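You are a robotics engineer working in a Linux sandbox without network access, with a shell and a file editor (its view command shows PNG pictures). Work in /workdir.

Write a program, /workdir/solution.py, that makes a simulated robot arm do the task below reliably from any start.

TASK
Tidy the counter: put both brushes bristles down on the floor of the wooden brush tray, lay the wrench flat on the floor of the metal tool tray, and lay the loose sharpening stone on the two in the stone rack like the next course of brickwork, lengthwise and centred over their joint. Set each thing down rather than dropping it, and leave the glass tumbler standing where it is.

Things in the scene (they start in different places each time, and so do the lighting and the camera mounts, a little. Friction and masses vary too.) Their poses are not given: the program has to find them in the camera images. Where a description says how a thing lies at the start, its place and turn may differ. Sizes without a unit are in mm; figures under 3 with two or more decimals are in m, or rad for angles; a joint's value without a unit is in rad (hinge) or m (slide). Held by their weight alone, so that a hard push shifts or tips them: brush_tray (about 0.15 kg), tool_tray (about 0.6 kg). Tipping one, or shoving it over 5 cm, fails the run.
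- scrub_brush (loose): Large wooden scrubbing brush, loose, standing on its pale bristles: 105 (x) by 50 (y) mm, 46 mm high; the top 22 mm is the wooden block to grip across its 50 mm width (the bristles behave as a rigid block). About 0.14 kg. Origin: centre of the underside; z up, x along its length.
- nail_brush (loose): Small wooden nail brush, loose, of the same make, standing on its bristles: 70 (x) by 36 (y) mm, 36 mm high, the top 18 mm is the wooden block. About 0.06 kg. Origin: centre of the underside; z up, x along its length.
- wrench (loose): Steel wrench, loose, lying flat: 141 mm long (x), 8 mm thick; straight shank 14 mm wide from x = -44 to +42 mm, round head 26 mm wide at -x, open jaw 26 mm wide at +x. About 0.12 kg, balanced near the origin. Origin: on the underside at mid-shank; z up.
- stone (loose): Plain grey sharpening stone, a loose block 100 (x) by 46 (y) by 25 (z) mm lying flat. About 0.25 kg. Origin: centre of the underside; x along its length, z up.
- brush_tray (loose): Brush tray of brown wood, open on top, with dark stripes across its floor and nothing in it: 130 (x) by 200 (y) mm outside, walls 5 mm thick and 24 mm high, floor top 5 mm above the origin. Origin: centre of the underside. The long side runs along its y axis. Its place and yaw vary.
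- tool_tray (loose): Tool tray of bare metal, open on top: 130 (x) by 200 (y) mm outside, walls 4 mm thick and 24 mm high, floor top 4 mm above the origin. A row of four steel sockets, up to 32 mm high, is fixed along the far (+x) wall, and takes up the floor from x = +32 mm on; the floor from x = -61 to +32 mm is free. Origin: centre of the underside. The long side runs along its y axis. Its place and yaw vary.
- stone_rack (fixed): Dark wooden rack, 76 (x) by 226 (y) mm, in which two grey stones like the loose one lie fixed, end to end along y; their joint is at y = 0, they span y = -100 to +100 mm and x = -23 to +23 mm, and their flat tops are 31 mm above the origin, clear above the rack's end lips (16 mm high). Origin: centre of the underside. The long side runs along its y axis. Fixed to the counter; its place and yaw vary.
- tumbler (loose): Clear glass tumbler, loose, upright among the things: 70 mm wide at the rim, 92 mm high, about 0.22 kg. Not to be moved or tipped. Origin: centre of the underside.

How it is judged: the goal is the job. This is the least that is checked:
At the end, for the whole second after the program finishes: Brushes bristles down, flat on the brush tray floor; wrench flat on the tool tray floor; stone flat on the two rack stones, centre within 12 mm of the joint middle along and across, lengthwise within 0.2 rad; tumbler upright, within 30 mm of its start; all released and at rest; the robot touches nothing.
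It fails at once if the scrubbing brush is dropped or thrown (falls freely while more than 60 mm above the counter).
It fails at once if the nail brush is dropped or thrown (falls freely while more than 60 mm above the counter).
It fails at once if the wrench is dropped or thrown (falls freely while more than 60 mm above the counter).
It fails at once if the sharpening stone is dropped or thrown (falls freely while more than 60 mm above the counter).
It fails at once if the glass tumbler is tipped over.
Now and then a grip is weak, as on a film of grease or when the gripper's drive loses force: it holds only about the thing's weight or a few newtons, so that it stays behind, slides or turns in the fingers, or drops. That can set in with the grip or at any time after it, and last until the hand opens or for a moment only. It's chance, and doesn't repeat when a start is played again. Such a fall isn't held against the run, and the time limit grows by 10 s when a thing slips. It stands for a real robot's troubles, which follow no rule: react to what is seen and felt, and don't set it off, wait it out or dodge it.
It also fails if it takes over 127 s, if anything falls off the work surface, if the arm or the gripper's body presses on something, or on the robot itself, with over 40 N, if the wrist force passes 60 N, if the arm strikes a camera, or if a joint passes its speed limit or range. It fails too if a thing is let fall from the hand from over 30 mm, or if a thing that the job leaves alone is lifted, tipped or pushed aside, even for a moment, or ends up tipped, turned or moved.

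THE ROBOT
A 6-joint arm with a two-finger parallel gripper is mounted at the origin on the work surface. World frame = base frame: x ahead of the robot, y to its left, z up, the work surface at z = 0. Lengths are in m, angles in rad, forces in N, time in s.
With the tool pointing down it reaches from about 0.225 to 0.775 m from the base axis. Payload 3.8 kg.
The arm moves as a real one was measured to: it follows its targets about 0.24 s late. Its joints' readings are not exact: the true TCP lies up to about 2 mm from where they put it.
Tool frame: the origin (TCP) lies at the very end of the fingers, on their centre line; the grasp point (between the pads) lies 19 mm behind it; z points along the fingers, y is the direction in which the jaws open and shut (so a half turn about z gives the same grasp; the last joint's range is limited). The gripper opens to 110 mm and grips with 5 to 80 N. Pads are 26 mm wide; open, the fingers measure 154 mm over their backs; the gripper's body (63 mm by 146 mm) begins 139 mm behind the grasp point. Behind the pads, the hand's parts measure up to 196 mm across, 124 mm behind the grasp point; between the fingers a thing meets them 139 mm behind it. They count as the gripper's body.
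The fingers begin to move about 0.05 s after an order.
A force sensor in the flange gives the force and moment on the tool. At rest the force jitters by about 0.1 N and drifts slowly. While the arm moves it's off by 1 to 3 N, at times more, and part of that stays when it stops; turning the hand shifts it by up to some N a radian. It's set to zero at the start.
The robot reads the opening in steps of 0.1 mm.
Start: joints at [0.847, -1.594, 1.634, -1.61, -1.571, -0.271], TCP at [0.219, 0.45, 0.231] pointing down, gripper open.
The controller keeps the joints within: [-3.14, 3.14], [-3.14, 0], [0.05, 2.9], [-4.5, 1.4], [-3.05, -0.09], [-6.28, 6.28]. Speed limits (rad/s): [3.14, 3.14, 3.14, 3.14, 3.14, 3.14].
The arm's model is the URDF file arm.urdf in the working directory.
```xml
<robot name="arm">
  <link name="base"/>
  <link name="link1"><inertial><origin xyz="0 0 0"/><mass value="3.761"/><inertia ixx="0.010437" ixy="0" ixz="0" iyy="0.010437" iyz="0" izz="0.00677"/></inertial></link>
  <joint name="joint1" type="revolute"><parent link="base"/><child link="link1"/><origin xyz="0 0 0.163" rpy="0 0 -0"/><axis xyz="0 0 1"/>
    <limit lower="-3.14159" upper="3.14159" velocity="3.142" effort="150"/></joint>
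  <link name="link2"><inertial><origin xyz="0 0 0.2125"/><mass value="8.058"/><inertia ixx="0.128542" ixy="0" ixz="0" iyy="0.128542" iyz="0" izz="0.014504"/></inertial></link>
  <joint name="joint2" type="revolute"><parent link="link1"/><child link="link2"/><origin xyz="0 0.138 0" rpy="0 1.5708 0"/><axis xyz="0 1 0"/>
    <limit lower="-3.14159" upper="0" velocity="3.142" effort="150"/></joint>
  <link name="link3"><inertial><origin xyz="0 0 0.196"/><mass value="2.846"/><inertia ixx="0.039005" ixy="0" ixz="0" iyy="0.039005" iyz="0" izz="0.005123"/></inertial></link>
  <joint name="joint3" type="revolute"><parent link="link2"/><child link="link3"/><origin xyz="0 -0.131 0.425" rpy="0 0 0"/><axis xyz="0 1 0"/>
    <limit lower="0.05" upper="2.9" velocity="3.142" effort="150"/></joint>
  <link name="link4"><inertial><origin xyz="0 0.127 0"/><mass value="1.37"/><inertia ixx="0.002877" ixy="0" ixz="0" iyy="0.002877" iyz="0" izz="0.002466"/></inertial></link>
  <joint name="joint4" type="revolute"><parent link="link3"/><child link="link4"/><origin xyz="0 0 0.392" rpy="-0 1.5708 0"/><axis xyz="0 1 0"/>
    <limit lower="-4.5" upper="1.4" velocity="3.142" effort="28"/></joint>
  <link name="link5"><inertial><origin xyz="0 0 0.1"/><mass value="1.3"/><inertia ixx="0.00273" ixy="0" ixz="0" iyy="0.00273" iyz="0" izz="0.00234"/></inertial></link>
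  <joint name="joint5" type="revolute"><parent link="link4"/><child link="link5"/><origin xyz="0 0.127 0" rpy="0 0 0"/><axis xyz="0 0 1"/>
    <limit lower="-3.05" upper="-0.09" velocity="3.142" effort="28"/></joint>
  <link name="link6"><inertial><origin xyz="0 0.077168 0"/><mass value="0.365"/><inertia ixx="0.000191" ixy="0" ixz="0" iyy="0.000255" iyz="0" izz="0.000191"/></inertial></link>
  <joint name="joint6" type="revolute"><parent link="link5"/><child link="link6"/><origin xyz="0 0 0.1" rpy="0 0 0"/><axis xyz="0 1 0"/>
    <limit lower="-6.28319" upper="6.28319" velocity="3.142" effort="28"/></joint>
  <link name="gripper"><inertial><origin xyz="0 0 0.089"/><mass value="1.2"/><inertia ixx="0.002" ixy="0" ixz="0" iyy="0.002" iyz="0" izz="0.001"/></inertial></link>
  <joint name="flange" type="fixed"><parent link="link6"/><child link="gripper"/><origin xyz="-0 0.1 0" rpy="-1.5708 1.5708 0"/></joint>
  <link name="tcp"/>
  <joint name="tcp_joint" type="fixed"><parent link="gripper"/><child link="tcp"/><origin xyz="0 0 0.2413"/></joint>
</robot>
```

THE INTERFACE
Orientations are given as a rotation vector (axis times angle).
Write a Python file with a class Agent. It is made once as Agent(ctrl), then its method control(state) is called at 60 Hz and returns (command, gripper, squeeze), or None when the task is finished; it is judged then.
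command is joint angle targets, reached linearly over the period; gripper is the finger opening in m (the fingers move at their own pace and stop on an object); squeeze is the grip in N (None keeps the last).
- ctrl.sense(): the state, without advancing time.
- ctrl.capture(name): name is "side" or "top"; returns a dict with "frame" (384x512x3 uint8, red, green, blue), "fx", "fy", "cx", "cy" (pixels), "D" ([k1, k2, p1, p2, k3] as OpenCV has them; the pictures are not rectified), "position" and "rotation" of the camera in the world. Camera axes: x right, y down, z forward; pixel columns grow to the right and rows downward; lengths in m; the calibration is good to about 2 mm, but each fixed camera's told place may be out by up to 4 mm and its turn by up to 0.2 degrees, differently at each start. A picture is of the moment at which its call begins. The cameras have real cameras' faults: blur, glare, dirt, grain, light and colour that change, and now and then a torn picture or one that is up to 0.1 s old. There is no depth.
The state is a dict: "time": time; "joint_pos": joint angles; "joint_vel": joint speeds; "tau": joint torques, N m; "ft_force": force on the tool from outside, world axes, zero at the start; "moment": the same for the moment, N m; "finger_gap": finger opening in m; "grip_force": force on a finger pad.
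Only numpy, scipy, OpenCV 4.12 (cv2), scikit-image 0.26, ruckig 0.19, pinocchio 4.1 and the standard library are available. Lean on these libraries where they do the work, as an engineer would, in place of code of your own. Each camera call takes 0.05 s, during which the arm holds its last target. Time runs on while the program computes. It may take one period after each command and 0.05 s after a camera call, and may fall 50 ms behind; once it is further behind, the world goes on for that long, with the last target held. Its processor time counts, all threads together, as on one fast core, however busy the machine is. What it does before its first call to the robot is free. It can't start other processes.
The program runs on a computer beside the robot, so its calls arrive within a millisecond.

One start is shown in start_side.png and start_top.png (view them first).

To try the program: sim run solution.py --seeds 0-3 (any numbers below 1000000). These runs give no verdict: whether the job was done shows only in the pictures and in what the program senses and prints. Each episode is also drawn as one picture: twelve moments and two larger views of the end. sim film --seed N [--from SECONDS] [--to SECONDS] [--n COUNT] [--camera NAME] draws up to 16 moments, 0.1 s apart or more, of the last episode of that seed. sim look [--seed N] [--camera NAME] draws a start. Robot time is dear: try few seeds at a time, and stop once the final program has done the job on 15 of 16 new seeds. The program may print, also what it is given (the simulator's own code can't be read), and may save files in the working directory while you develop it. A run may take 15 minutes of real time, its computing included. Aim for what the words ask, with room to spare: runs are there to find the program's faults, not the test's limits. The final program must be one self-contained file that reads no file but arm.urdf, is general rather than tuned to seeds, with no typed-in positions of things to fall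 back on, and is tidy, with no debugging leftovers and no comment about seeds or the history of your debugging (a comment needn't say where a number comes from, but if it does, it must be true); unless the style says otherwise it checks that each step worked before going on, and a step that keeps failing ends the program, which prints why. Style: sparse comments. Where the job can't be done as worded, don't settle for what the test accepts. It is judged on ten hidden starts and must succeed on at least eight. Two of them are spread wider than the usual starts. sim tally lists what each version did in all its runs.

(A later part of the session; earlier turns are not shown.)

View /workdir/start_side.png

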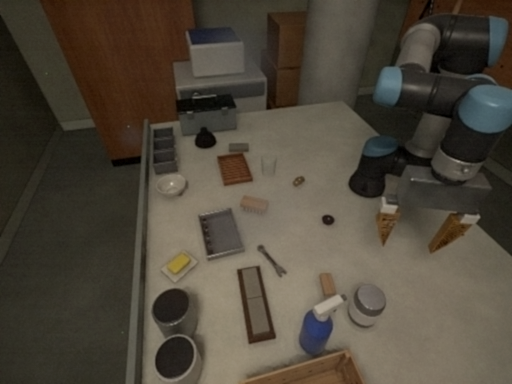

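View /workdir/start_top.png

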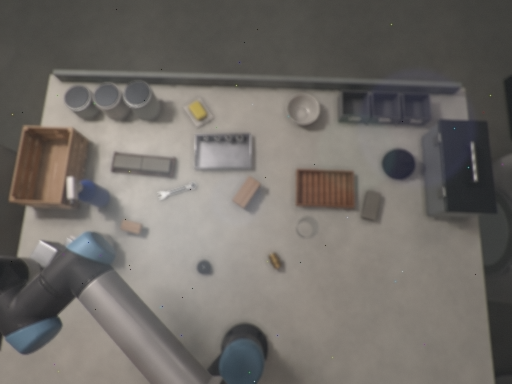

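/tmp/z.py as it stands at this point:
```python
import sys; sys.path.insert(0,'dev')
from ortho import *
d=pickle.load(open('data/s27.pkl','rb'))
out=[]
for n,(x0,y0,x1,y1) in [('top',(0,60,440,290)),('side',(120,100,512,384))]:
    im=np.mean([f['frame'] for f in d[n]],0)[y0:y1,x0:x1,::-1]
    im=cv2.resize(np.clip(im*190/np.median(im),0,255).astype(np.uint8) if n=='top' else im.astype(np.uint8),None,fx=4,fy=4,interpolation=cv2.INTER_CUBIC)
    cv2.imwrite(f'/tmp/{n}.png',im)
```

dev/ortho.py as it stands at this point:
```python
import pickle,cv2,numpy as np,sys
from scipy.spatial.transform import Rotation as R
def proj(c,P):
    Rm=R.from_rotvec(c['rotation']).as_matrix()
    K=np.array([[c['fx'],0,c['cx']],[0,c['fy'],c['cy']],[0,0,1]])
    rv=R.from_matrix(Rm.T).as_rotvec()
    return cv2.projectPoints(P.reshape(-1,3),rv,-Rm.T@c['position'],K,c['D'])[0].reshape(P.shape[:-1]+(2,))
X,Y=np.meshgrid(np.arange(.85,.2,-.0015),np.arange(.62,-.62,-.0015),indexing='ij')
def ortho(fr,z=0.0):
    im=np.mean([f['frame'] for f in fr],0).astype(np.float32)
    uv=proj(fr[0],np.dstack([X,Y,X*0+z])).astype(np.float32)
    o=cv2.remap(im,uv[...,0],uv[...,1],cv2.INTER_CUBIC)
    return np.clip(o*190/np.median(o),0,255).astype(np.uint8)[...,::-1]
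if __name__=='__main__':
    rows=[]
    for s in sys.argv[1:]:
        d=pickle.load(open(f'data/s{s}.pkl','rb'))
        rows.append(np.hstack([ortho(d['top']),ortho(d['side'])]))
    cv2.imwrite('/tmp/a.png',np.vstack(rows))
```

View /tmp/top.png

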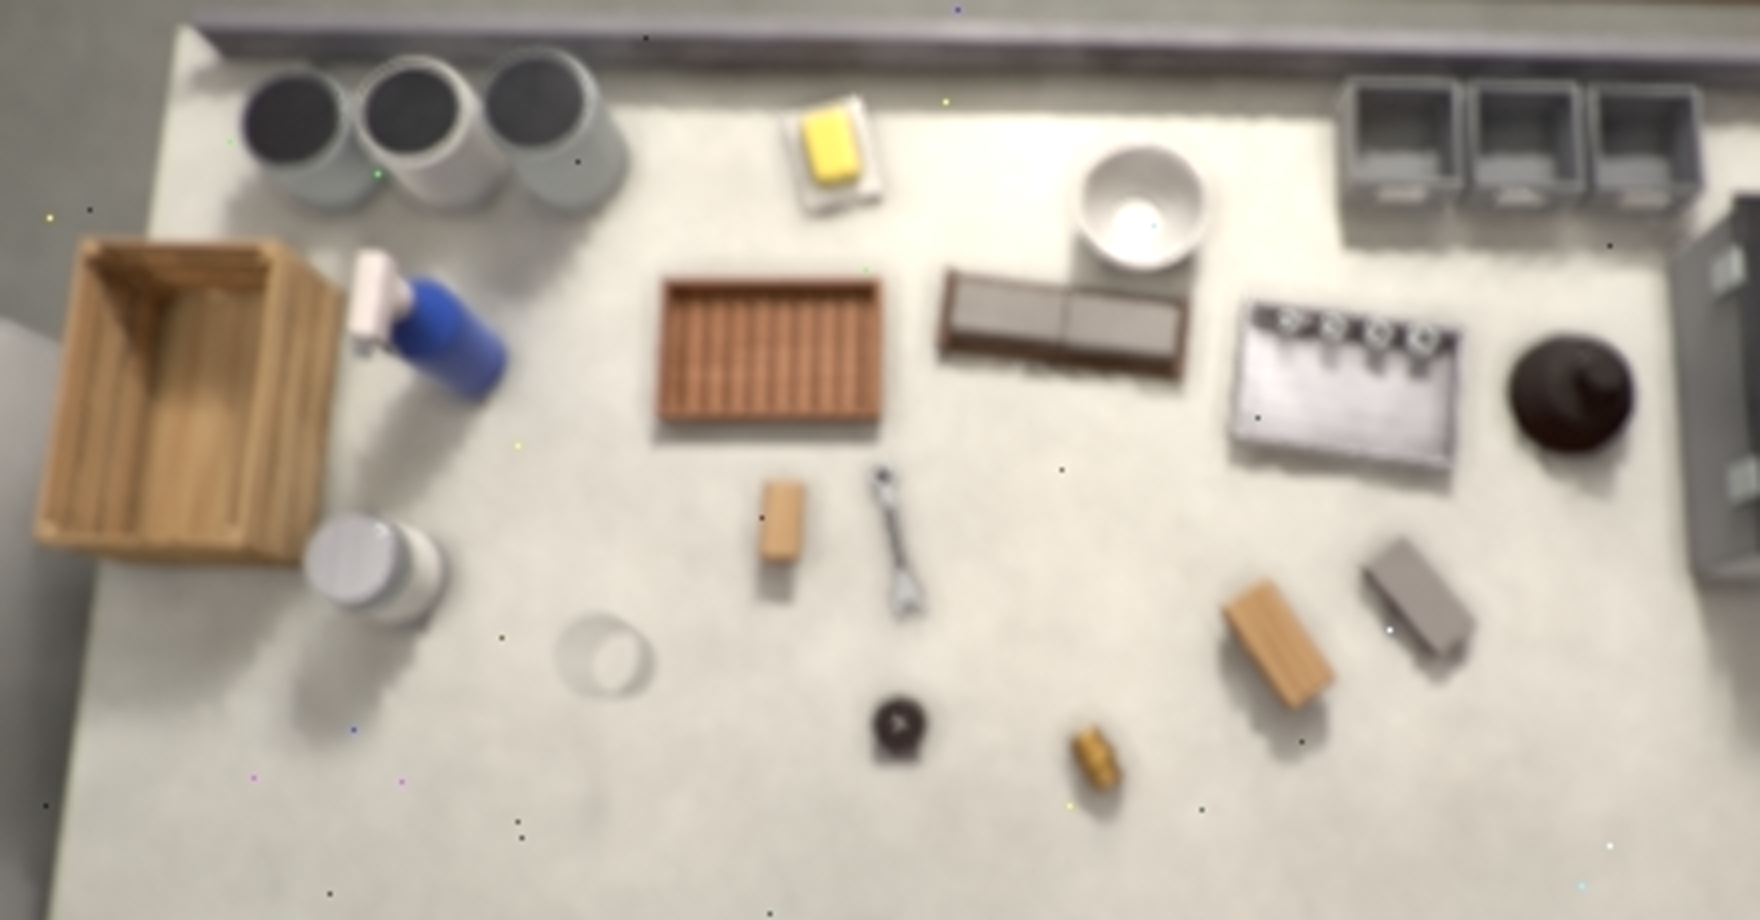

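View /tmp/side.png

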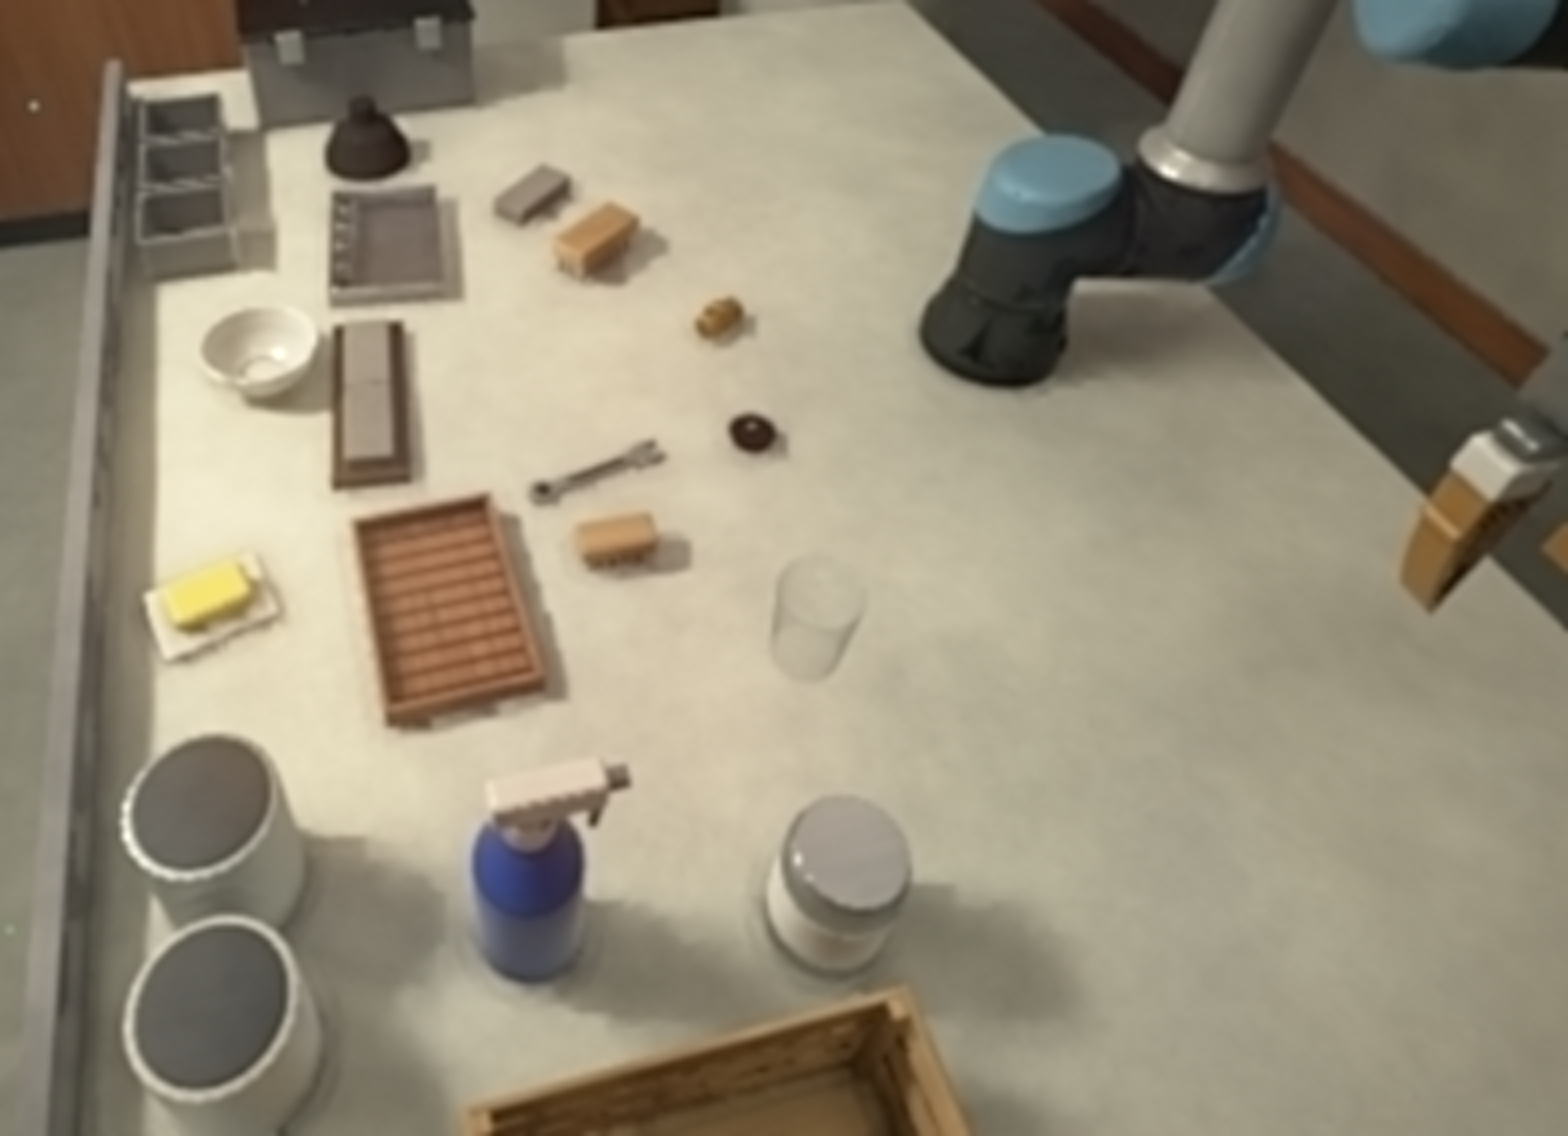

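```bash
cd /workdir; cat > /tmp/z.py <<'E'
import sys; sys.path.insert(0,'dev')
from ortho import *
from scipy.optimize import least_squares
d=pickle.load(open('data/s27.pkl','rb'))
T=lambda p:(np.array(p)+.5)/4-.5+[0,60]; S=lambda p:(np.array(p)+.5)/4-.5+[120,100]
def tri(a,b):
    r=least_squares(lambda P:np.r_[proj(d['top'][0],P)-T(a),proj(d['side'][0],P)-S(b)],[.5,0,0]); return r.x.round(4),r.fun.round(1)
for n,a,b in [('jar lid',(352,560),(848,853)),('head back',(372,256),(490,788)),('head front',(365,333),(603,770)),('nozzle',(365,347),(622,775)),('funnel top',(1603,378),(363,102)),('canister',(535,98),(200,802)),('knob',(899,723),(752,425)),('fitting',(1096,757),(720,315)),('bowl',(1143,205),(260,345)),('tumbler rim',(598,657),(821,594)),('crate',(240,530),(900,995))]:
    print(n,*tri(a,b))
def gp(c,p,z): return least_squares(lambda P:proj(d[c][0],np.r_[P,z])-p,[.5,0]).x.round(4)
print('lid',gp('side',S((788,853)),.13),gp('side',S((908,853)),.13))
print('bottle',gp('side',S((473,865)),.14),gp('side',S((584,865)),.14),gp('side',S((528,980)),0))
print('funnel',gp('top',T((1510,395)),0),gp('top',T((1633,395)),0))
print('tb',gp('side',S((772,645)),0),gp('side',S((842,650)),0))
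L=d['log']; t=np.array([l[0] for l in L]); q=np.array([l[1][0] for l in L]); m=np.array([l[2]['joint_pos'][0] for l in L])
from scipy.signal import lfilter
def sim(p):
    tt=np.arange(0,1.3,.001); u=np.interp(tt-p[0],t+1/60,q)-q[0]
    for k in p[1:]:
        a=np.exp(-.001/k); u=lfilter([1-a],[1,-a],u)
    return np.interp(t,tt,u)+q[0]-m
for p in ([.1,.1],[.05,.1,.05]):
    r=least_squares(sim,p,bounds=(1e-4,1));print(r.x,abs(r.fun).max())
E
python /tmp/z.py
```

```text
jar lid [0.4237 0.5211 0.1017] [-0.5  0.7 -0.7 -0.1]
head back [0.6432 0.4793 0.2107] [-0.3  0.6 -0.5 -0.1]
head front [0.5798 0.481  0.2068] [-0.9  1.6 -1.3 -0.3]
nozzle [0.5695 0.4832 0.2007] [-1.1  1.9 -1.6 -0.3]
funnel top [ 0.6101 -0.5179  0.082 ] [-0.1  0.3 -0.5 -0.2]
canister [0.8203 0.4002 0.1208] [-0.5  1.5 -1.1 -0.4]
knob [0.3073 0.0769 0.0189] [-0.4  0.7 -0.9 -0.2]
fitting [ 0.2817 -0.0908  0.0176] [-0.5  0.9 -1.3 -0.3]
bowl [ 0.7696 -0.1264  0.0437] [-0.4  1.2 -1.4 -0.5]
tumbler rim [0.3515 0.3195 0.0824] [-0.5  0.8 -0.9 -0.1]
crate [0.4384 0.6088 0.1201] [-1.6  2.2 -1.8 -0.2]
lid [0.4682 0.5233] [0.3969 0.5404]
bottle [0.6567 0.49  ] [0.5925 0.5053] [0.6297 0.5148]
funnel [ 0.6186 -0.468 ] [ 0.6216 -0.5819]
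tb [0.3722 0.3079] [0.3169 0.3261]
[0.09180191 0.14121786] 0.0017131065559023995
[0.04422319 0.11986666 0.06756362] 7.024301418134815e-05
```

```bash
cd /workdir; cat > dev/vis.py <<'E'
from dataclasses import dataclass

import cv2
import numpy as np
from scipy.spatial.transform import Rotation

cv2.setNumThreads(1)

REACH = (0.225, 0.775)
COUNTER = ((0.10, 0.82), (-0.64, 0.64))
CELL = 0.003


@dataclass(frozen=True)
class Shape:
    """Size in the thing's own frame. Round things have a profile of (height, radius)."""
    length: float
    width: float
    height: float
    profile: tuple = ()


def round_shape(*profile):
    diameter = 2 * max(r for _, r in profile)
    return Shape(diameter, diameter, profile[-1][0], profile)


# Every frame here has x along the long side.
SHAPES = {
    "brush_tray": Shape(0.200, 0.130, 0.024),
    "stone_rack": Shape(0.226, 0.076, 0.031),
    "tool_tray": Shape(0.200, 0.130, 0.032),
    "bottle": round_shape((0, 0.034), (0.14, 0.034)),
    "funnel": round_shape((0, 0.055), (0.06, 0.025)),
    "scrub_brush": Shape(0.105, 0.050, 0.046),
    "stone": Shape(0.100, 0.046, 0.025),
    "nail_brush": Shape(0.070, 0.036, 0.036),
    "jar": round_shape((0, 0.040), (0.105, 0.038)),
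    "wrench": Shape(0.141, 0.026, 0.008),
    "tumbler": round_shape((0, 0.029), (0.092, 0.035)),
}
BLOCK = {"scrub_brush": 0.022, "nail_brush": 0.018, "stone": 0.025}


def wrap(angle, period=2 * np.pi):
    return (angle + period / 2) % period - period / 2


def to_world(pose, points):
    """Points (n, 3) of a thing's frame, at poses (..., 4) given as x, y, z, yaw."""
    pose = np.asarray(pose, float)[..., None, :]
    c, s = np.cos(pose[..., 3]), np.sin(pose[..., 3])
    x, y, z = np.asarray(points, float).T
    return np.stack([c * x - s * y, s * x + c * y, z + 0 * c], -1) + pose[..., :3]


def to_local(pose, points):
    d = np.asarray(points, float) - pose[:3]
    c, s = np.cos(pose[3]), np.sin(pose[3])
    return np.stack([c * d[..., 0] + s * d[..., 1], c * d[..., 1] - s * d[..., 0], d[..., 2]], -1)


def rectangle(length, width, z=0.0):
    return np.array([[-1, -1, 0], [1, -1, 0], [1, 1, 0], [-1, 1, 0]]) * [length / 2, width / 2, 0] + [0, 0, z]


def circle(radius, z=0.0, n=20):
    a = np.arange(n) * 2 * np.pi / n
    return np.c_[radius * np.cos(a), radius * np.sin(a), np.full(n, z)]


def ring(polygon):
    return list(zip(polygon, np.roll(polygon, -1, 0)))


def footprint(name, pose, grow=0.0):
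    s = SHAPES[name]
    local = circle(s.width / 2 + grow) if s.profile else rectangle(s.length + 2 * grow, s.width + 2 * grow)
    return to_world(pose, local)[:, :2].astype(np.float32)


def overlap(a, b):
    return cv2.intersectConvexConvex(a, b)[0] / min(cv2.contourArea(a), cv2.contourArea(b))


def edge_field(image):
    """Edge direction as (cos, sin) of the doubled angle, scaled to 0..1 whatever the contrast."""
    gx = cv2.Scharr(image, cv2.CV_32F, 1, 0)
    gy = cv2.Scharr(image, cv2.CV_32F, 0, 1)
    gx -= cv2.GaussianBlur(gx, (0, 0), 3)
    gy -= cv2.GaussianBlur(gy, (0, 0), 3)
    total = lambda a: a[..., 0] + a[..., 1]
    xx, yy, xy = total(gx * gx), total(gy * gy), total(gx * gy)
    size = np.sqrt(xx + yy) + 1e-4
    floor = 3 * np.percentile(size[::4, ::4], 30) + 0.02
    scale = size * (cv2.dilate(size, np.ones((5, 5))) + floor)
    return np.dstack([(xx - yy) / scale, 2 * xy / scale])


class View:
    """A cleaned picture from one camera."""

    def __init__(self, shots, shift=(0, 0, 0)):
        self.camera = shots[0]
        self.eye = np.asarray(self.camera["position"]) + shift
        self.rotation = Rotation.from_rotvec(self.camera["rotation"]).as_matrix()
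        stack = np.stack([s["frame"] for s in shots])
        image = (stack.sum(0, dtype=np.float32) - stack.max(0) - stack.min(0)) / (len(shots) - 2)
        around = np.ones((3, 3), np.uint8)
        around[1, 1] = 0
        stuck = (image > cv2.dilate(image, around) + 12) | (image < cv2.erode(image, around) - 12)
        image = np.where(stuck.any(2, keepdims=True), cv2.medianBlur(image, 3), image)
        r, g, b = np.moveaxis(np.log(cv2.GaussianBlur(image, (0, 0), 0.6) + 12), 2, 0)
        self.colour = np.dstack([(r + g + b) / 3, r - b, g - (r + b) / 2])
        self.edges = edge_field(self.colour[..., :2])

    def project(self, points):
        c = self.camera
        p = (points - self.eye) @ self.rotation
        x, y = p[..., 0] / p[..., 2], p[..., 1] / p[..., 2]
        k1, k2, p1, p2, k3 = c["D"]
        r2 = x * x + y * y
        radial = 1 + r2 * (k1 + r2 * (k2 + r2 * k3))
        u = x * radial + 2 * p1 * x * y + p2 * (r2 + 2 * x * x)
        v = y * radial + 2 * p2 * x * y + p1 * (r2 + 2 * y * y)
        return np.stack([u * c["fx"] + c["cx"], v * c["fy"] + c["cy"]], -1).astype(np.float32)

    def sample(self, image, points):
        uv = self.project(points)
        out = cv2.remap(image, uv if uv.ndim == 3 else uv[None], None, cv2.INTER_CUBIC,
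                        borderMode=cv2.BORDER_REPLICATE)
        return out if uv.ndim == 3 else out[0]


def box_edges(view, pose, length, width, bottom, top):
    """The outline of a box, and the edges between its top and the sides that show broadly."""
    up, low = rectangle(length, width, top), rectangle(length, width, bottom)
    corners = np.r_[up, low]
    uv = view.project(to_world(pose, corners))
    edges = ring(corners[cv2.convexHull(uv, returnPoints=False)[:, 0]])
    eye = to_local(pose, view.eye)
    for i in range(4):
        j = (i + 1) % 4
        middle = (up[i] + up[j])[:2] / 2
        breadth = cv2.contourArea(uv[[i, j, j + 4, i + 4]]) / np.linalg.norm(uv[i] - uv[j])
        if (eye[:2] - middle) @ middle > 0 and breadth > 3.5:
            edges.append((up[i], up[j]))
    return edges


def wrench_edges():
    z = SHAPES["wrench"].height / 2
    half = np.array([[-70.5, 4], [-65, 11], [-57, 13], [-49, 11], [-43, 7], [43, 7], [49, 11], [57, 13],
                     [65, 11], [70.5, 4]]) / 1000
    outline = np.r_[half * [1, -1], half[::-1]]
    return ring(np.c_[outline, np.full(len(outline), z)])


def model_edges(name, view, pose):
    s = SHAPES[name]
    if name in BLOCK:
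        return box_edges(view, pose, s.length, s.width, s.height - BLOCK[name], s.height)
    if name == "wrench":
        return wrench_edges()
    if name == "stone_rack":
        joint = [(np.array([x, -0.023, s.height]), np.array([x, 0.023, s.height])) for x in (-0.004, 0.004)]
        return ring(rectangle(0.2, 0.046, s.height)) + ring(rectangle(s.length, s.width, 0.006)) + joint
    if s.profile:
        points = np.vstack([circle(r, z) for z, r in s.profile])
        hull = cv2.convexHull(view.project(to_world(pose, points)), returnPoints=False)[:, 0]
        lid = ring(circle(*s.profile[-1][::-1])) if name in ("jar", "tumbler") else []
        return ring(points[hull]) + lid
    return box_edges(view, pose, s.length, s.width, 0, 0.024)


class Outline:
    """Scores poses near a given one by how well the thing's edges lie on the picture's."""

    def __init__(self, name, view, pose):
        self.view = view
        points, turns = [], []
        for a, b in model_edges(name, view, pose):
            d = np.diff(view.project(to_world(pose, [a, b])), axis=0)[0]
            n = int(np.hypot(*d) / 2 + 0.7)
            points += [a + (b - a) * (k + 0.5) / n for k in range(n)]
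            turns += [2 * np.arctan2(d[0], -d[1])] * n
        self.points = np.array(points)
        self.normals = np.c_[np.cos(turns), np.sin(turns)] / len(turns)

    def __call__(self, poses):
        field = self.view.sample(self.view.edges, to_world(poses, self.points))
        return np.einsum("...ij,ij->...", field, self.normals)


STEPS = np.array([[x, y, 0, a] for x in (0, -1, 1) for y in (0, -1, 1) for a in (0, -1, 1)], float)


def refine(name, views, pose, step=0.004):
    pose = np.array(pose, float)
    outlines = [Outline(name, v, pose) for v in views]
    s = SHAPES[name]
    moves = STEPS[::3] if s.profile else STEPS * [1, 1, 1, 2 / s.length]
    for _ in range(14):
        scores = np.mean([o(pose + step * moves) for o in outlines], 0)
        best = scores.argmax()
        pose += step * moves[best]
        step /= 1 if best else 2
        if step < 0.0004:
            break
    return pose, scores[best]


def tint(name, view, pose):
    """Brightness, warmth and greenness of a thing against its surroundings."""
    s = SHAPES[name]
    z = s.height / 2 if s.profile else s.height
    inside = np.vstack([rectangle(k * s.length, k * s.width * 0.7, z) for k in (0.15, 0.35, 0.55, 0.75)])
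    outside = np.vstack([circle(np.hypot(s.length, s.width) / 2 + d) for d in (0.015, 0.04)])
    colour = lambda points: view.sample(view.colour, to_world(pose, points))
    around = colour(outside)
    around = around[np.argsort(around[:, 0])[len(around) // 2:]]
    return np.median(colour(inside), 0) - np.median(around, 0)


def candidates(name, views, taken, area=COUNTER, z=0.0, count=10):
    """Peaks of the correlation of a thing's top outline with the views, seen from straight above."""
    s = SHAPES[name]
    y, x = np.meshgrid(np.arange(*area[1], CELL), np.arange(*area[0], CELL))
    level = {"wrench": 0.004, "funnel": 0.003, "tool_tray": 0.02, "bottle": 0.07}.get(name, s.height)
    grid = np.dstack([x, y, np.full_like(x, z + level)])
    field = sum(edge_field(v.sample(v.colour[..., :2], grid)) for v in views)
    if s.profile:
        edges = ring(circle(s.width / 2))
    elif name == "wrench":
        edges = wrench_edges()
    else:
        edges = ring(rectangle(0.2, 0.046) if name == "stone_rack" else rectangle(s.length, s.width))
    half = int(np.hypot(s.length, s.width) / 2 / CELL) + 2
    yaws = [0] if s.profile else np.linspace(0, np.pi, int(s.length / 0.0035), endpoint=False)
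    best, best_yaw = np.full(x.shape, -np.inf, np.float32), np.zeros(x.shape)
    channels = cv2.split(field)
    for yaw in yaws:
        kernels = np.zeros((2, 2 * half + 1, 2 * half + 1), np.float32)
        for a, b in to_world([0, 0, 0, yaw], np.reshape(edges, (-1, 3))).reshape(-1, 2, 3)[..., 1::-1] / CELL:
            turn = 2 * np.arctan2(b[0] - a[0], a[1] - b[1])
            for kernel, value in zip(kernels, (np.cos(turn), np.sin(turn))):
                cv2.line(kernel, *np.rint((np.array([a, b]) + half) * 16).astype(int), value, shift=4)
        score = sum(cv2.filter2D(c, -1, k) for c, k in zip(channels, kernels))
        best_yaw[score > best] = yaw
        best = np.maximum(best, score)
    peaks = np.argwhere(best == cv2.dilate(best, np.ones((5, 5))))
    found = []
    for i, j in peaks[np.argsort(-best[tuple(peaks.T)])][:300]:
        pose = np.array([x[i, j], y[i, j], z, best_yaw[i, j]])
        if is_free(name, pose, taken):
            found.append(pose)
            if len(found) == count:
                break
    return found


def is_free(name, pose, taken):
    reachable = SHAPES[name].profile or REACH[0] < np.hypot(*pose[:2]) < REACH[1] + 0.03
    return reachable and all(overlap(footprint(name, pose), footprint(n, p)) < 0.15 for n, p in taken.items())
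E
cat > dev/tv.py <<'E'
import sys,pickle,time; sys.path.insert(0,'dev')
from vis import *
np.set_printoptions(precision=3,suppress=True,linewidth=200)
for s in sys.argv[1:]:
    d=pickle.load(open(f'data/s{s}.pkl','rb')); t=time.process_time()
    V=[View(d['top']),View(d['side'])]; print('seed',s,time.process_time()-t)
    taken={}
    for n in SHAPES:
        t=time.process_time()
        C=sorted([refine(n,V,p) for p in candidates(n,V,taken)],key=lambda a:-a[1])
        taken[n]=C[0][0]
        o=[c for c in C if np.linalg.norm(c[0][:2]-C[0][0][:2])>.03][:1]
        for p,sc in C[:1]+o: print(f'{n:12s}',p,round(sc,2),np.array([Outline(n,v,p)(p) for v in V]),*[tint(n,v,p) for v in V],round(time.process_time()-t,2))
E
python dev/tv.py 27 11 24 5
```

```text
seed 27 0.07111550099999997
brush_tray   [0.62  0.209 0.    1.603] 0.51 [0.56  0.447] [-0.563  0.473 -0.044] [-0.616  0.457 -0.058] 1.02
brush_tray   [0.634 0.177 0.    1.598] 0.38 [0.366 0.389] [-0.569  0.48  -0.042] [-0.521  0.412 -0.055] 1.03
stone_rack   [ 0.666 -0.057  0.     1.473] 0.5 [0.477 0.528] [-0.358  0.02  -0.015] [-0.339  0.052 -0.022] 1.63
stone_rack   [ 0.669 -0.018  0.     1.477] 0.33 [0.198 0.456] [-0.392  0.02  -0.015] [-0.377  0.052 -0.022] 1.64
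tool_tray    [ 0.627 -0.312  0.     1.478] 0.43 [0.511 0.345] [-0.135 -0.055 -0.028] [-0.678  0.038 -0.044] 1.39
tool_tray    [ 0.59  -0.308  0.     1.438] 0.39 [0.452 0.333] [-0.069 -0.054 -0.03 ] [-0.622  0.035 -0.046] 1.39
bottle       [0.62  0.475 0.    0.   ] 0.31 [0.328 0.287] [-0.852 -0.639 -0.158] [-0.916 -0.577 -0.248] 0.08
bottle       [0.43  0.523 0.    0.   ] 0.29 [0.302 0.284] [-0.082 -0.058 -0.027] [-0.138 -0.05  -0.02 ] 0.09
funnel       [ 0.621 -0.523  0.     0.   ] 0.56 [0.823 0.292] [-1.428  0.127 -0.058] [-1.151  0.101 -0.043] 0.09
funnel       [ 0.785 -0.134  0.     0.   ] 0.31 [0.44  0.182] [-0.163 -0.007 -0.01 ] [-0.094  0.023 -0.006] 0.09
scrub_brush  [ 0.381 -0.243  0.     0.571] 0.43 [0.621 0.245] [-0.392  0.465  0.032] [-0.373  0.379  0.018] 0.4
scrub_brush  [ 0.461  0.173  0.    -0.019] 0.38 [0.5   0.261] [-0.302  0.299  0.012] [-0.044  0.052 -0.002] 0.4
stone        [ 0.423 -0.362  0.     0.673] 0.48 [0.38  0.584] [-0.354  0.024 -0.022] [-0.337  0.048 -0.023] 0.44
stone        [ 0.465  0.194  0.    -0.05 ] 0.4 [0.548 0.26 ] [-0.28   0.278 -0.005] [-0.367  0.354  0.005] 0.45
nail_brush   [ 0.477  0.186  0.    -0.043] 0.39 [0.54  0.247] [-0.27   0.386  0.027] [-0.268  0.337  0.014] 0.36
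nail_brush   [ 0.676  0.07   0.    -0.071] 0.32 [0.374 0.286] [ 0.008 -0.004  0.   ] [-0.854  0.25  -0.032] 0.36
jar          [0.423 0.521 0.    0.   ] 0.44 [0.36  0.508] [-0.158 -0.057 -0.026] [-0.169 -0.051 -0.02 ] 0.15
jar          [0.811 0.521 0.    0.   ] 0.39 [0.397 0.389] [-0.321 -0.035 -0.012] [-0.32  -0.073 -0.024] 0.16
wrench       [0.7   0.232 0.    1.592] 0.49 [0.613 0.36 ] [-1.17   0.568 -0.05 ] [-0.219  0.123 -0.024] 0.73
wrench       [0.702 0.182 0.    1.564] 0.48 [0.591 0.378] [-1.155  0.545 -0.045] [-0.147  0.099 -0.023] 0.73
tumbler      [0.356 0.317 0.    0.   ] 0.4 [0.627 0.167] [-0.047 -0.003  0.   ] [-0.081 -0.012  0.003] 0.12
tumbler      [0.822 0.616 0.    0.   ] 0.36 [0.453 0.271] [-0.486 -0.072  0.   ] [-0.048 -0.023 -0.002] 0.13
seed 11 0.053530959999999794
brush_tray   [0.555 0.343 0.    1.503] 0.47 [0.322 0.613] [-0.26   0.119 -0.084] [-0.596  0.352 -0.048] 1.06
brush_tray   [ 0.671 -0.216  0.     1.568] 0.34 [0.256 0.419] [-0.015 -0.003  0.001] [-0.34   0.015 -0.012] 1.07
stone_rack   [0.628 0.092 0.    1.553] 0.5 [0.403 0.589] [-0.078 -0.049  0.009] [-0.451  0.027  0.007] 1.55
stone_rack   [0.525 0.61  0.    0.013] 0.24 [0.314 0.164] [-0.261  0.256 -0.012] [-0.597  0.501  0.   ] 1.56
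tool_tray    [ 0.671 -0.216  0.     1.573] 0.34 [0.255 0.421] [-0.017 -0.004  0.001] [-0.336  0.011 -0.011] 0.95
tool_tray    [ 0.543  0.517  0.    -0.01 ] 0.3 [0.295 0.304] [0.046 0.008 0.002] [ 0.169 -0.019  0.002] 0.95
bottle       [0.668 0.51  0.    0.   ] 0.33 [0.347 0.307] [-0.395 -0.6   -0.102] [-0.717 -0.557 -0.128] 0.09
bottle       [0.403 0.503 0.    0.   ] 0.3 [0.383 0.225] [-0.096 -0.021 -0.005] [ 0.125 -0.072 -0.009] 0.1
funnel       [ 0.586 -0.529  0.     0.   ] 0.61 [0.605 0.603] [-0.483 -0.104  0.005] [-1.418 -0.027 -0.007] 0.12
funnel       [ 0.339 -0.386  0.     0.   ] 0.22 [0.209 0.238] [-0.105 -0.02   0.008] [-0.505  0.045  0.013] 0.13
scrub_brush  [0.474 0.101 0.    0.143] 0.38 [0.285 0.463] [-0.022  0.034 -0.001] [-0.273  0.374 -0.002] 0.56
scrub_brush  [ 0.336 -0.383  0.     2.961] 0.36 [0.492 0.221] [-0.11  -0.021  0.009] [-0.144  0.022  0.003] 0.56
stone        [ 0.338 -0.389  0.     2.967] 0.58 [0.641 0.524] [-0.11  -0.021  0.009] [-0.544  0.053  0.015] 0.54
stone        [0.476 0.621 0.    0.   ] 0.33 [0.425 0.232] [-0.224  0.237 -0.012] [-0.55   0.408 -0.009] 0.55
nail_brush   [ 0.471  0.609  0.    -0.014] 0.35 [0.402 0.301] [-0.206  0.229 -0.011] [-0.49   0.399 -0.014] 0.42
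nail_brush   [ 0.516 -0.253  0.     2.942] 0.27 [0.237 0.319] [-0.009  0.018  0.001] [-0.139  0.261  0.016] 0.42
jar          [0.815 0.517 0.    0.   ] 0.45 [0.514 0.387] [-0.441 -0.055 -0.008] [-0.628 -0.082 -0.039] 0.2
jar          [0.403 0.507 0.    0.   ] 0.45 [0.346 0.546] [-0.115 -0.018 -0.005] [ 0.107 -0.06  -0.009] 0.21
wrench       [0.473 0.31  0.    1.521] 0.4 [0.358 0.43 ] [-0.124 -0.    -0.033] [-0.102  0.046 -0.007] 0.79
wrench       [0.477 0.37  0.    1.471] 0.37 [0.335 0.402] [-0.127 -0.009 -0.036] [-0.079  0.038 -0.01 ] 0.79
tumbler      [0.397 0.499 0.    0.   ] 0.33 [0.262 0.39 ] [-0.15  -0.007 -0.001] [ 0.128 -0.068 -0.009] 0.12
tumbler      [0.371 0.355 0.    0.   ] 0.3 [0.349 0.249] [-0.048  0.008  0.006] [-0.047  0.005  0.002] 0.12
seed 24 0.07434618699999973
brush_tray   [ 0.586 -0.338  0.     1.608] 0.52 [0.486 0.566] [-0.722  0.574 -0.006] [-0.788  0.669  0.007] 1.14
brush_tray   [ 0.576 -0.097  0.     1.563] 0.51 [0.579 0.442] [-0.239 -0.072 -0.011] [-0.47  -0.068 -0.014] 1.14
stone_rack   [0.554 0.233 0.    1.66 ] 0.54 [0.515 0.551] [-0.452  0.044 -0.001] [-0.46   0.03  -0.018] 1.55
stone_rack   [ 0.481 -0.332  0.     1.611] 0.12 [0.131 0.117] [-0.039  0.005 -0.   ] [-0.045  0.014  0.002] 1.55
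tool_tray    [ 0.576 -0.097  0.     1.563] 0.51 [0.579 0.442] [-0.251 -0.071 -0.012] [-0.471 -0.07  -0.015] 1.32
tool_tray    [ 0.577 -0.134  0.     1.583] 0.35 [0.365 0.329] [-0.244 -0.07  -0.012] [-0.454 -0.066 -0.014] 1.33
bottle       [0.457 0.528 0.    0.   ] 0.34 [0.408 0.264] [ 0.283 -0.183 -0.007] [ 0.103 -0.068 -0.009] 0.09
bottle       [ 0.432 -0.182  0.     0.   ] 0.29 [0.337 0.234] [-0.07  -0.006  0.002] [-0.05  -0.005  0.005] 0.1
funnel       [ 0.608 -0.53   0.     0.   ] 0.54 [0.861 0.218] [-1.397 -0.004 -0.   ] [-1.621  0.049  0.014] 0.09
funnel       [ 0.429 -0.425  0.     0.   ] 0.27 [0.388 0.153] [-0.295  0.406  0.056] [-0.306  0.406  0.046] 0.1
scrub_brush  [ 0.428 -0.414  0.     0.447] 0.52 [0.711 0.33 ] [-0.295  0.439  0.058] [-0.302  0.414  0.05 ] 0.43
scrub_brush  [ 0.436 -0.023  0.     0.847] 0.4 [0.286 0.516] [-0.372  0.039 -0.008] [-0.408  0.048 -0.005] 0.43
stone        [ 0.43  -0.044  0.     0.848] 0.48 [0.317 0.655] [-0.375  0.038 -0.008] [-0.392  0.046 -0.005] 0.45
stone        [ 0.573 -0.211  0.     0.02 ] 0.42 [0.429 0.416] [-0.192  0.037 -0.005] [-0.301  0.17  -0.014] 0.45
nail_brush   [0.798 0.166 0.    0.328] 0.49 [0.434 0.552] [-0.217  0.705  0.271] [-0.247  0.675  0.254] 0.29
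nail_brush   [0.443 0.101 0.    2.656] 0.44 [0.537 0.346] [-0.164  0.336  0.053] [-0.169  0.292  0.035] 0.29
jar          [0.816 0.518 0.    0.   ] 0.44 [0.469 0.406] [-0.589 -0.026 -0.006] [-1.18  -0.061 -0.035] 0.12
jar          [0.82  0.396 0.    0.   ] 0.38 [0.409 0.356] [-0.423 -0.043 -0.015] [-1.149 -0.037 -0.029] 0.12
wrench       [ 0.561 -0.224  0.     3.12 ] 0.47 [0.484 0.452] [-0.26   0.094 -0.003] [-0.053 -0.023 -0.029] 0.75
wrench       [0.502 0.284 0.    1.649] 0.46 [0.527 0.388] [-0.248  0.016 -0.003] [-0.04  -0.008 -0.009] 0.76
tumbler      [ 0.426 -0.177  0.     0.   ] 0.34 [0.564 0.12 ] [-0.047 -0.004  0.001] [-0.059 -0.007  0.004] 0.2
tumbler      [0.638 0.558 0.    0.   ] 0.3 [0.427 0.174] [-1.095 -0.669 -0.131] [-0.65  -0.338 -0.102] 0.21
seed 5 0.07262112600000137
brush_tray   [0.714 0.029 0.    1.463] 0.47 [0.571 0.377] [-0.208 -0.08  -0.005] [-0.291  0.088  0.015] 1.33
brush_tray   [ 0.535 -0.259  0.     1.653] 0.46 [0.445 0.47 ] [-0.777  0.481 -0.039] [-0.642  0.656 -0.018] 1.33
stone_rack   [0.6   0.278 0.    1.562] 0.57 [0.588 0.562] [-0.389  0.036 -0.016] [-0.228  0.206  0.007] 1.24
stone_rack   [0.612 0.311 0.    1.553] 0.28 [0.252 0.306] [-0.405  0.038 -0.016] [-0.257  0.208  0.008] 1.24
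tool_tray    [ 0.535 -0.259  0.     1.653] 0.46 [0.445 0.47 ] [-0.781  0.48  -0.04 ] [-0.653  0.649 -0.018] 1.23
tool_tray    [ 0.517 -0.286  0.     1.663] 0.34 [0.389 0.292] [-0.719  0.469 -0.034] [-0.627  0.641 -0.017] 1.23
bottle       [0.264 0.085 0.    0.   ] 0.34 [0.649 0.032] [-0.72   0.089 -0.006] [-0.007  0.021  0.01 ] 0.11
bottle       [0.44  0.505 0.    0.   ] 0.32 [0.382 0.245] [ 0.024 -0.004  0.004] [-0.053  0.057  0.01 ] 0.12
funnel       [ 0.582 -0.524  0.     0.   ] 0.69 [0.791 0.588] [-1.298  0.033 -0.051] [-1.406  0.129 -0.001] 0.09
funnel       [ 0.315 -0.304  0.     0.   ] 0.35 [0.39  0.309] [-0.423  0.047 -0.021] [-0.18   0.109 -0.002] 0.1
scrub_brush  [ 0.553 -0.082  0.     2.38 ] 0.44 [0.641 0.263] [-0.342  0.375  0.022] [-0.198  0.449  0.087] 0.42
scrub_brush  [ 0.314 -0.295  0.     0.248] 0.37 [0.437 0.305] [-0.415  0.052 -0.022] [-0.058  0.056  0.   ] 0.42
stone        [ 0.316 -0.297  0.     0.234] 0.59 [0.637 0.542] [-0.414  0.053 -0.022] [-0.278  0.147 -0.004] 0.44
stone        [0.758 0.227 0.    0.234] 0.35 [0.419 0.282] [-0.273  0.67   0.212] [-0.209  0.553  0.253] 0.45
nail_brush   [0.517 0.103 0.    2.271] 0.53 [0.457 0.611] [-0.267  0.33   0.024] [-0.128  0.306  0.08 ] 0.41
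nail_brush   [0.756 0.227 0.    0.2  ] 0.52 [0.529 0.517] [-0.266  0.703  0.232] [-0.199  0.553  0.25 ] 0.41
jar          [0.819 0.511 0.    0.   ] 0.49 [0.543 0.443] [-0.597 -0.016 -0.004] [-1.132  0.071 -0.013] 0.13
jar          [0.433 0.506 0.    0.   ] 0.44 [0.494 0.388] [ 0.013 -0.011  0.001] [-0.102  0.078  0.005] 0.14
wrench       [0.735 0.138 0.    2.97 ] 0.41 [0.419 0.405] [-0.053 -0.02  -0.005] [-0.08   0.069  0.012] 0.67
wrench       [ 0.526 -0.39   0.     0.079] 0.4 [0.477 0.318] [-0.011 -0.005 -0.002] [-0.022  0.051  0.011] 0.67
tumbler      [ 0.391 -0.178  0.     0.   ] 0.36 [0.563 0.164] [-0.047 -0.011 -0.005] [-0.016  0.039  0.01 ] 0.16
tumbler      [0.571 0.532 0.    0.   ] 0.34 [0.202 0.471] [-0.723 -0.387 -0.126] [-0.638 -0.784 -0.114] 0.17
```

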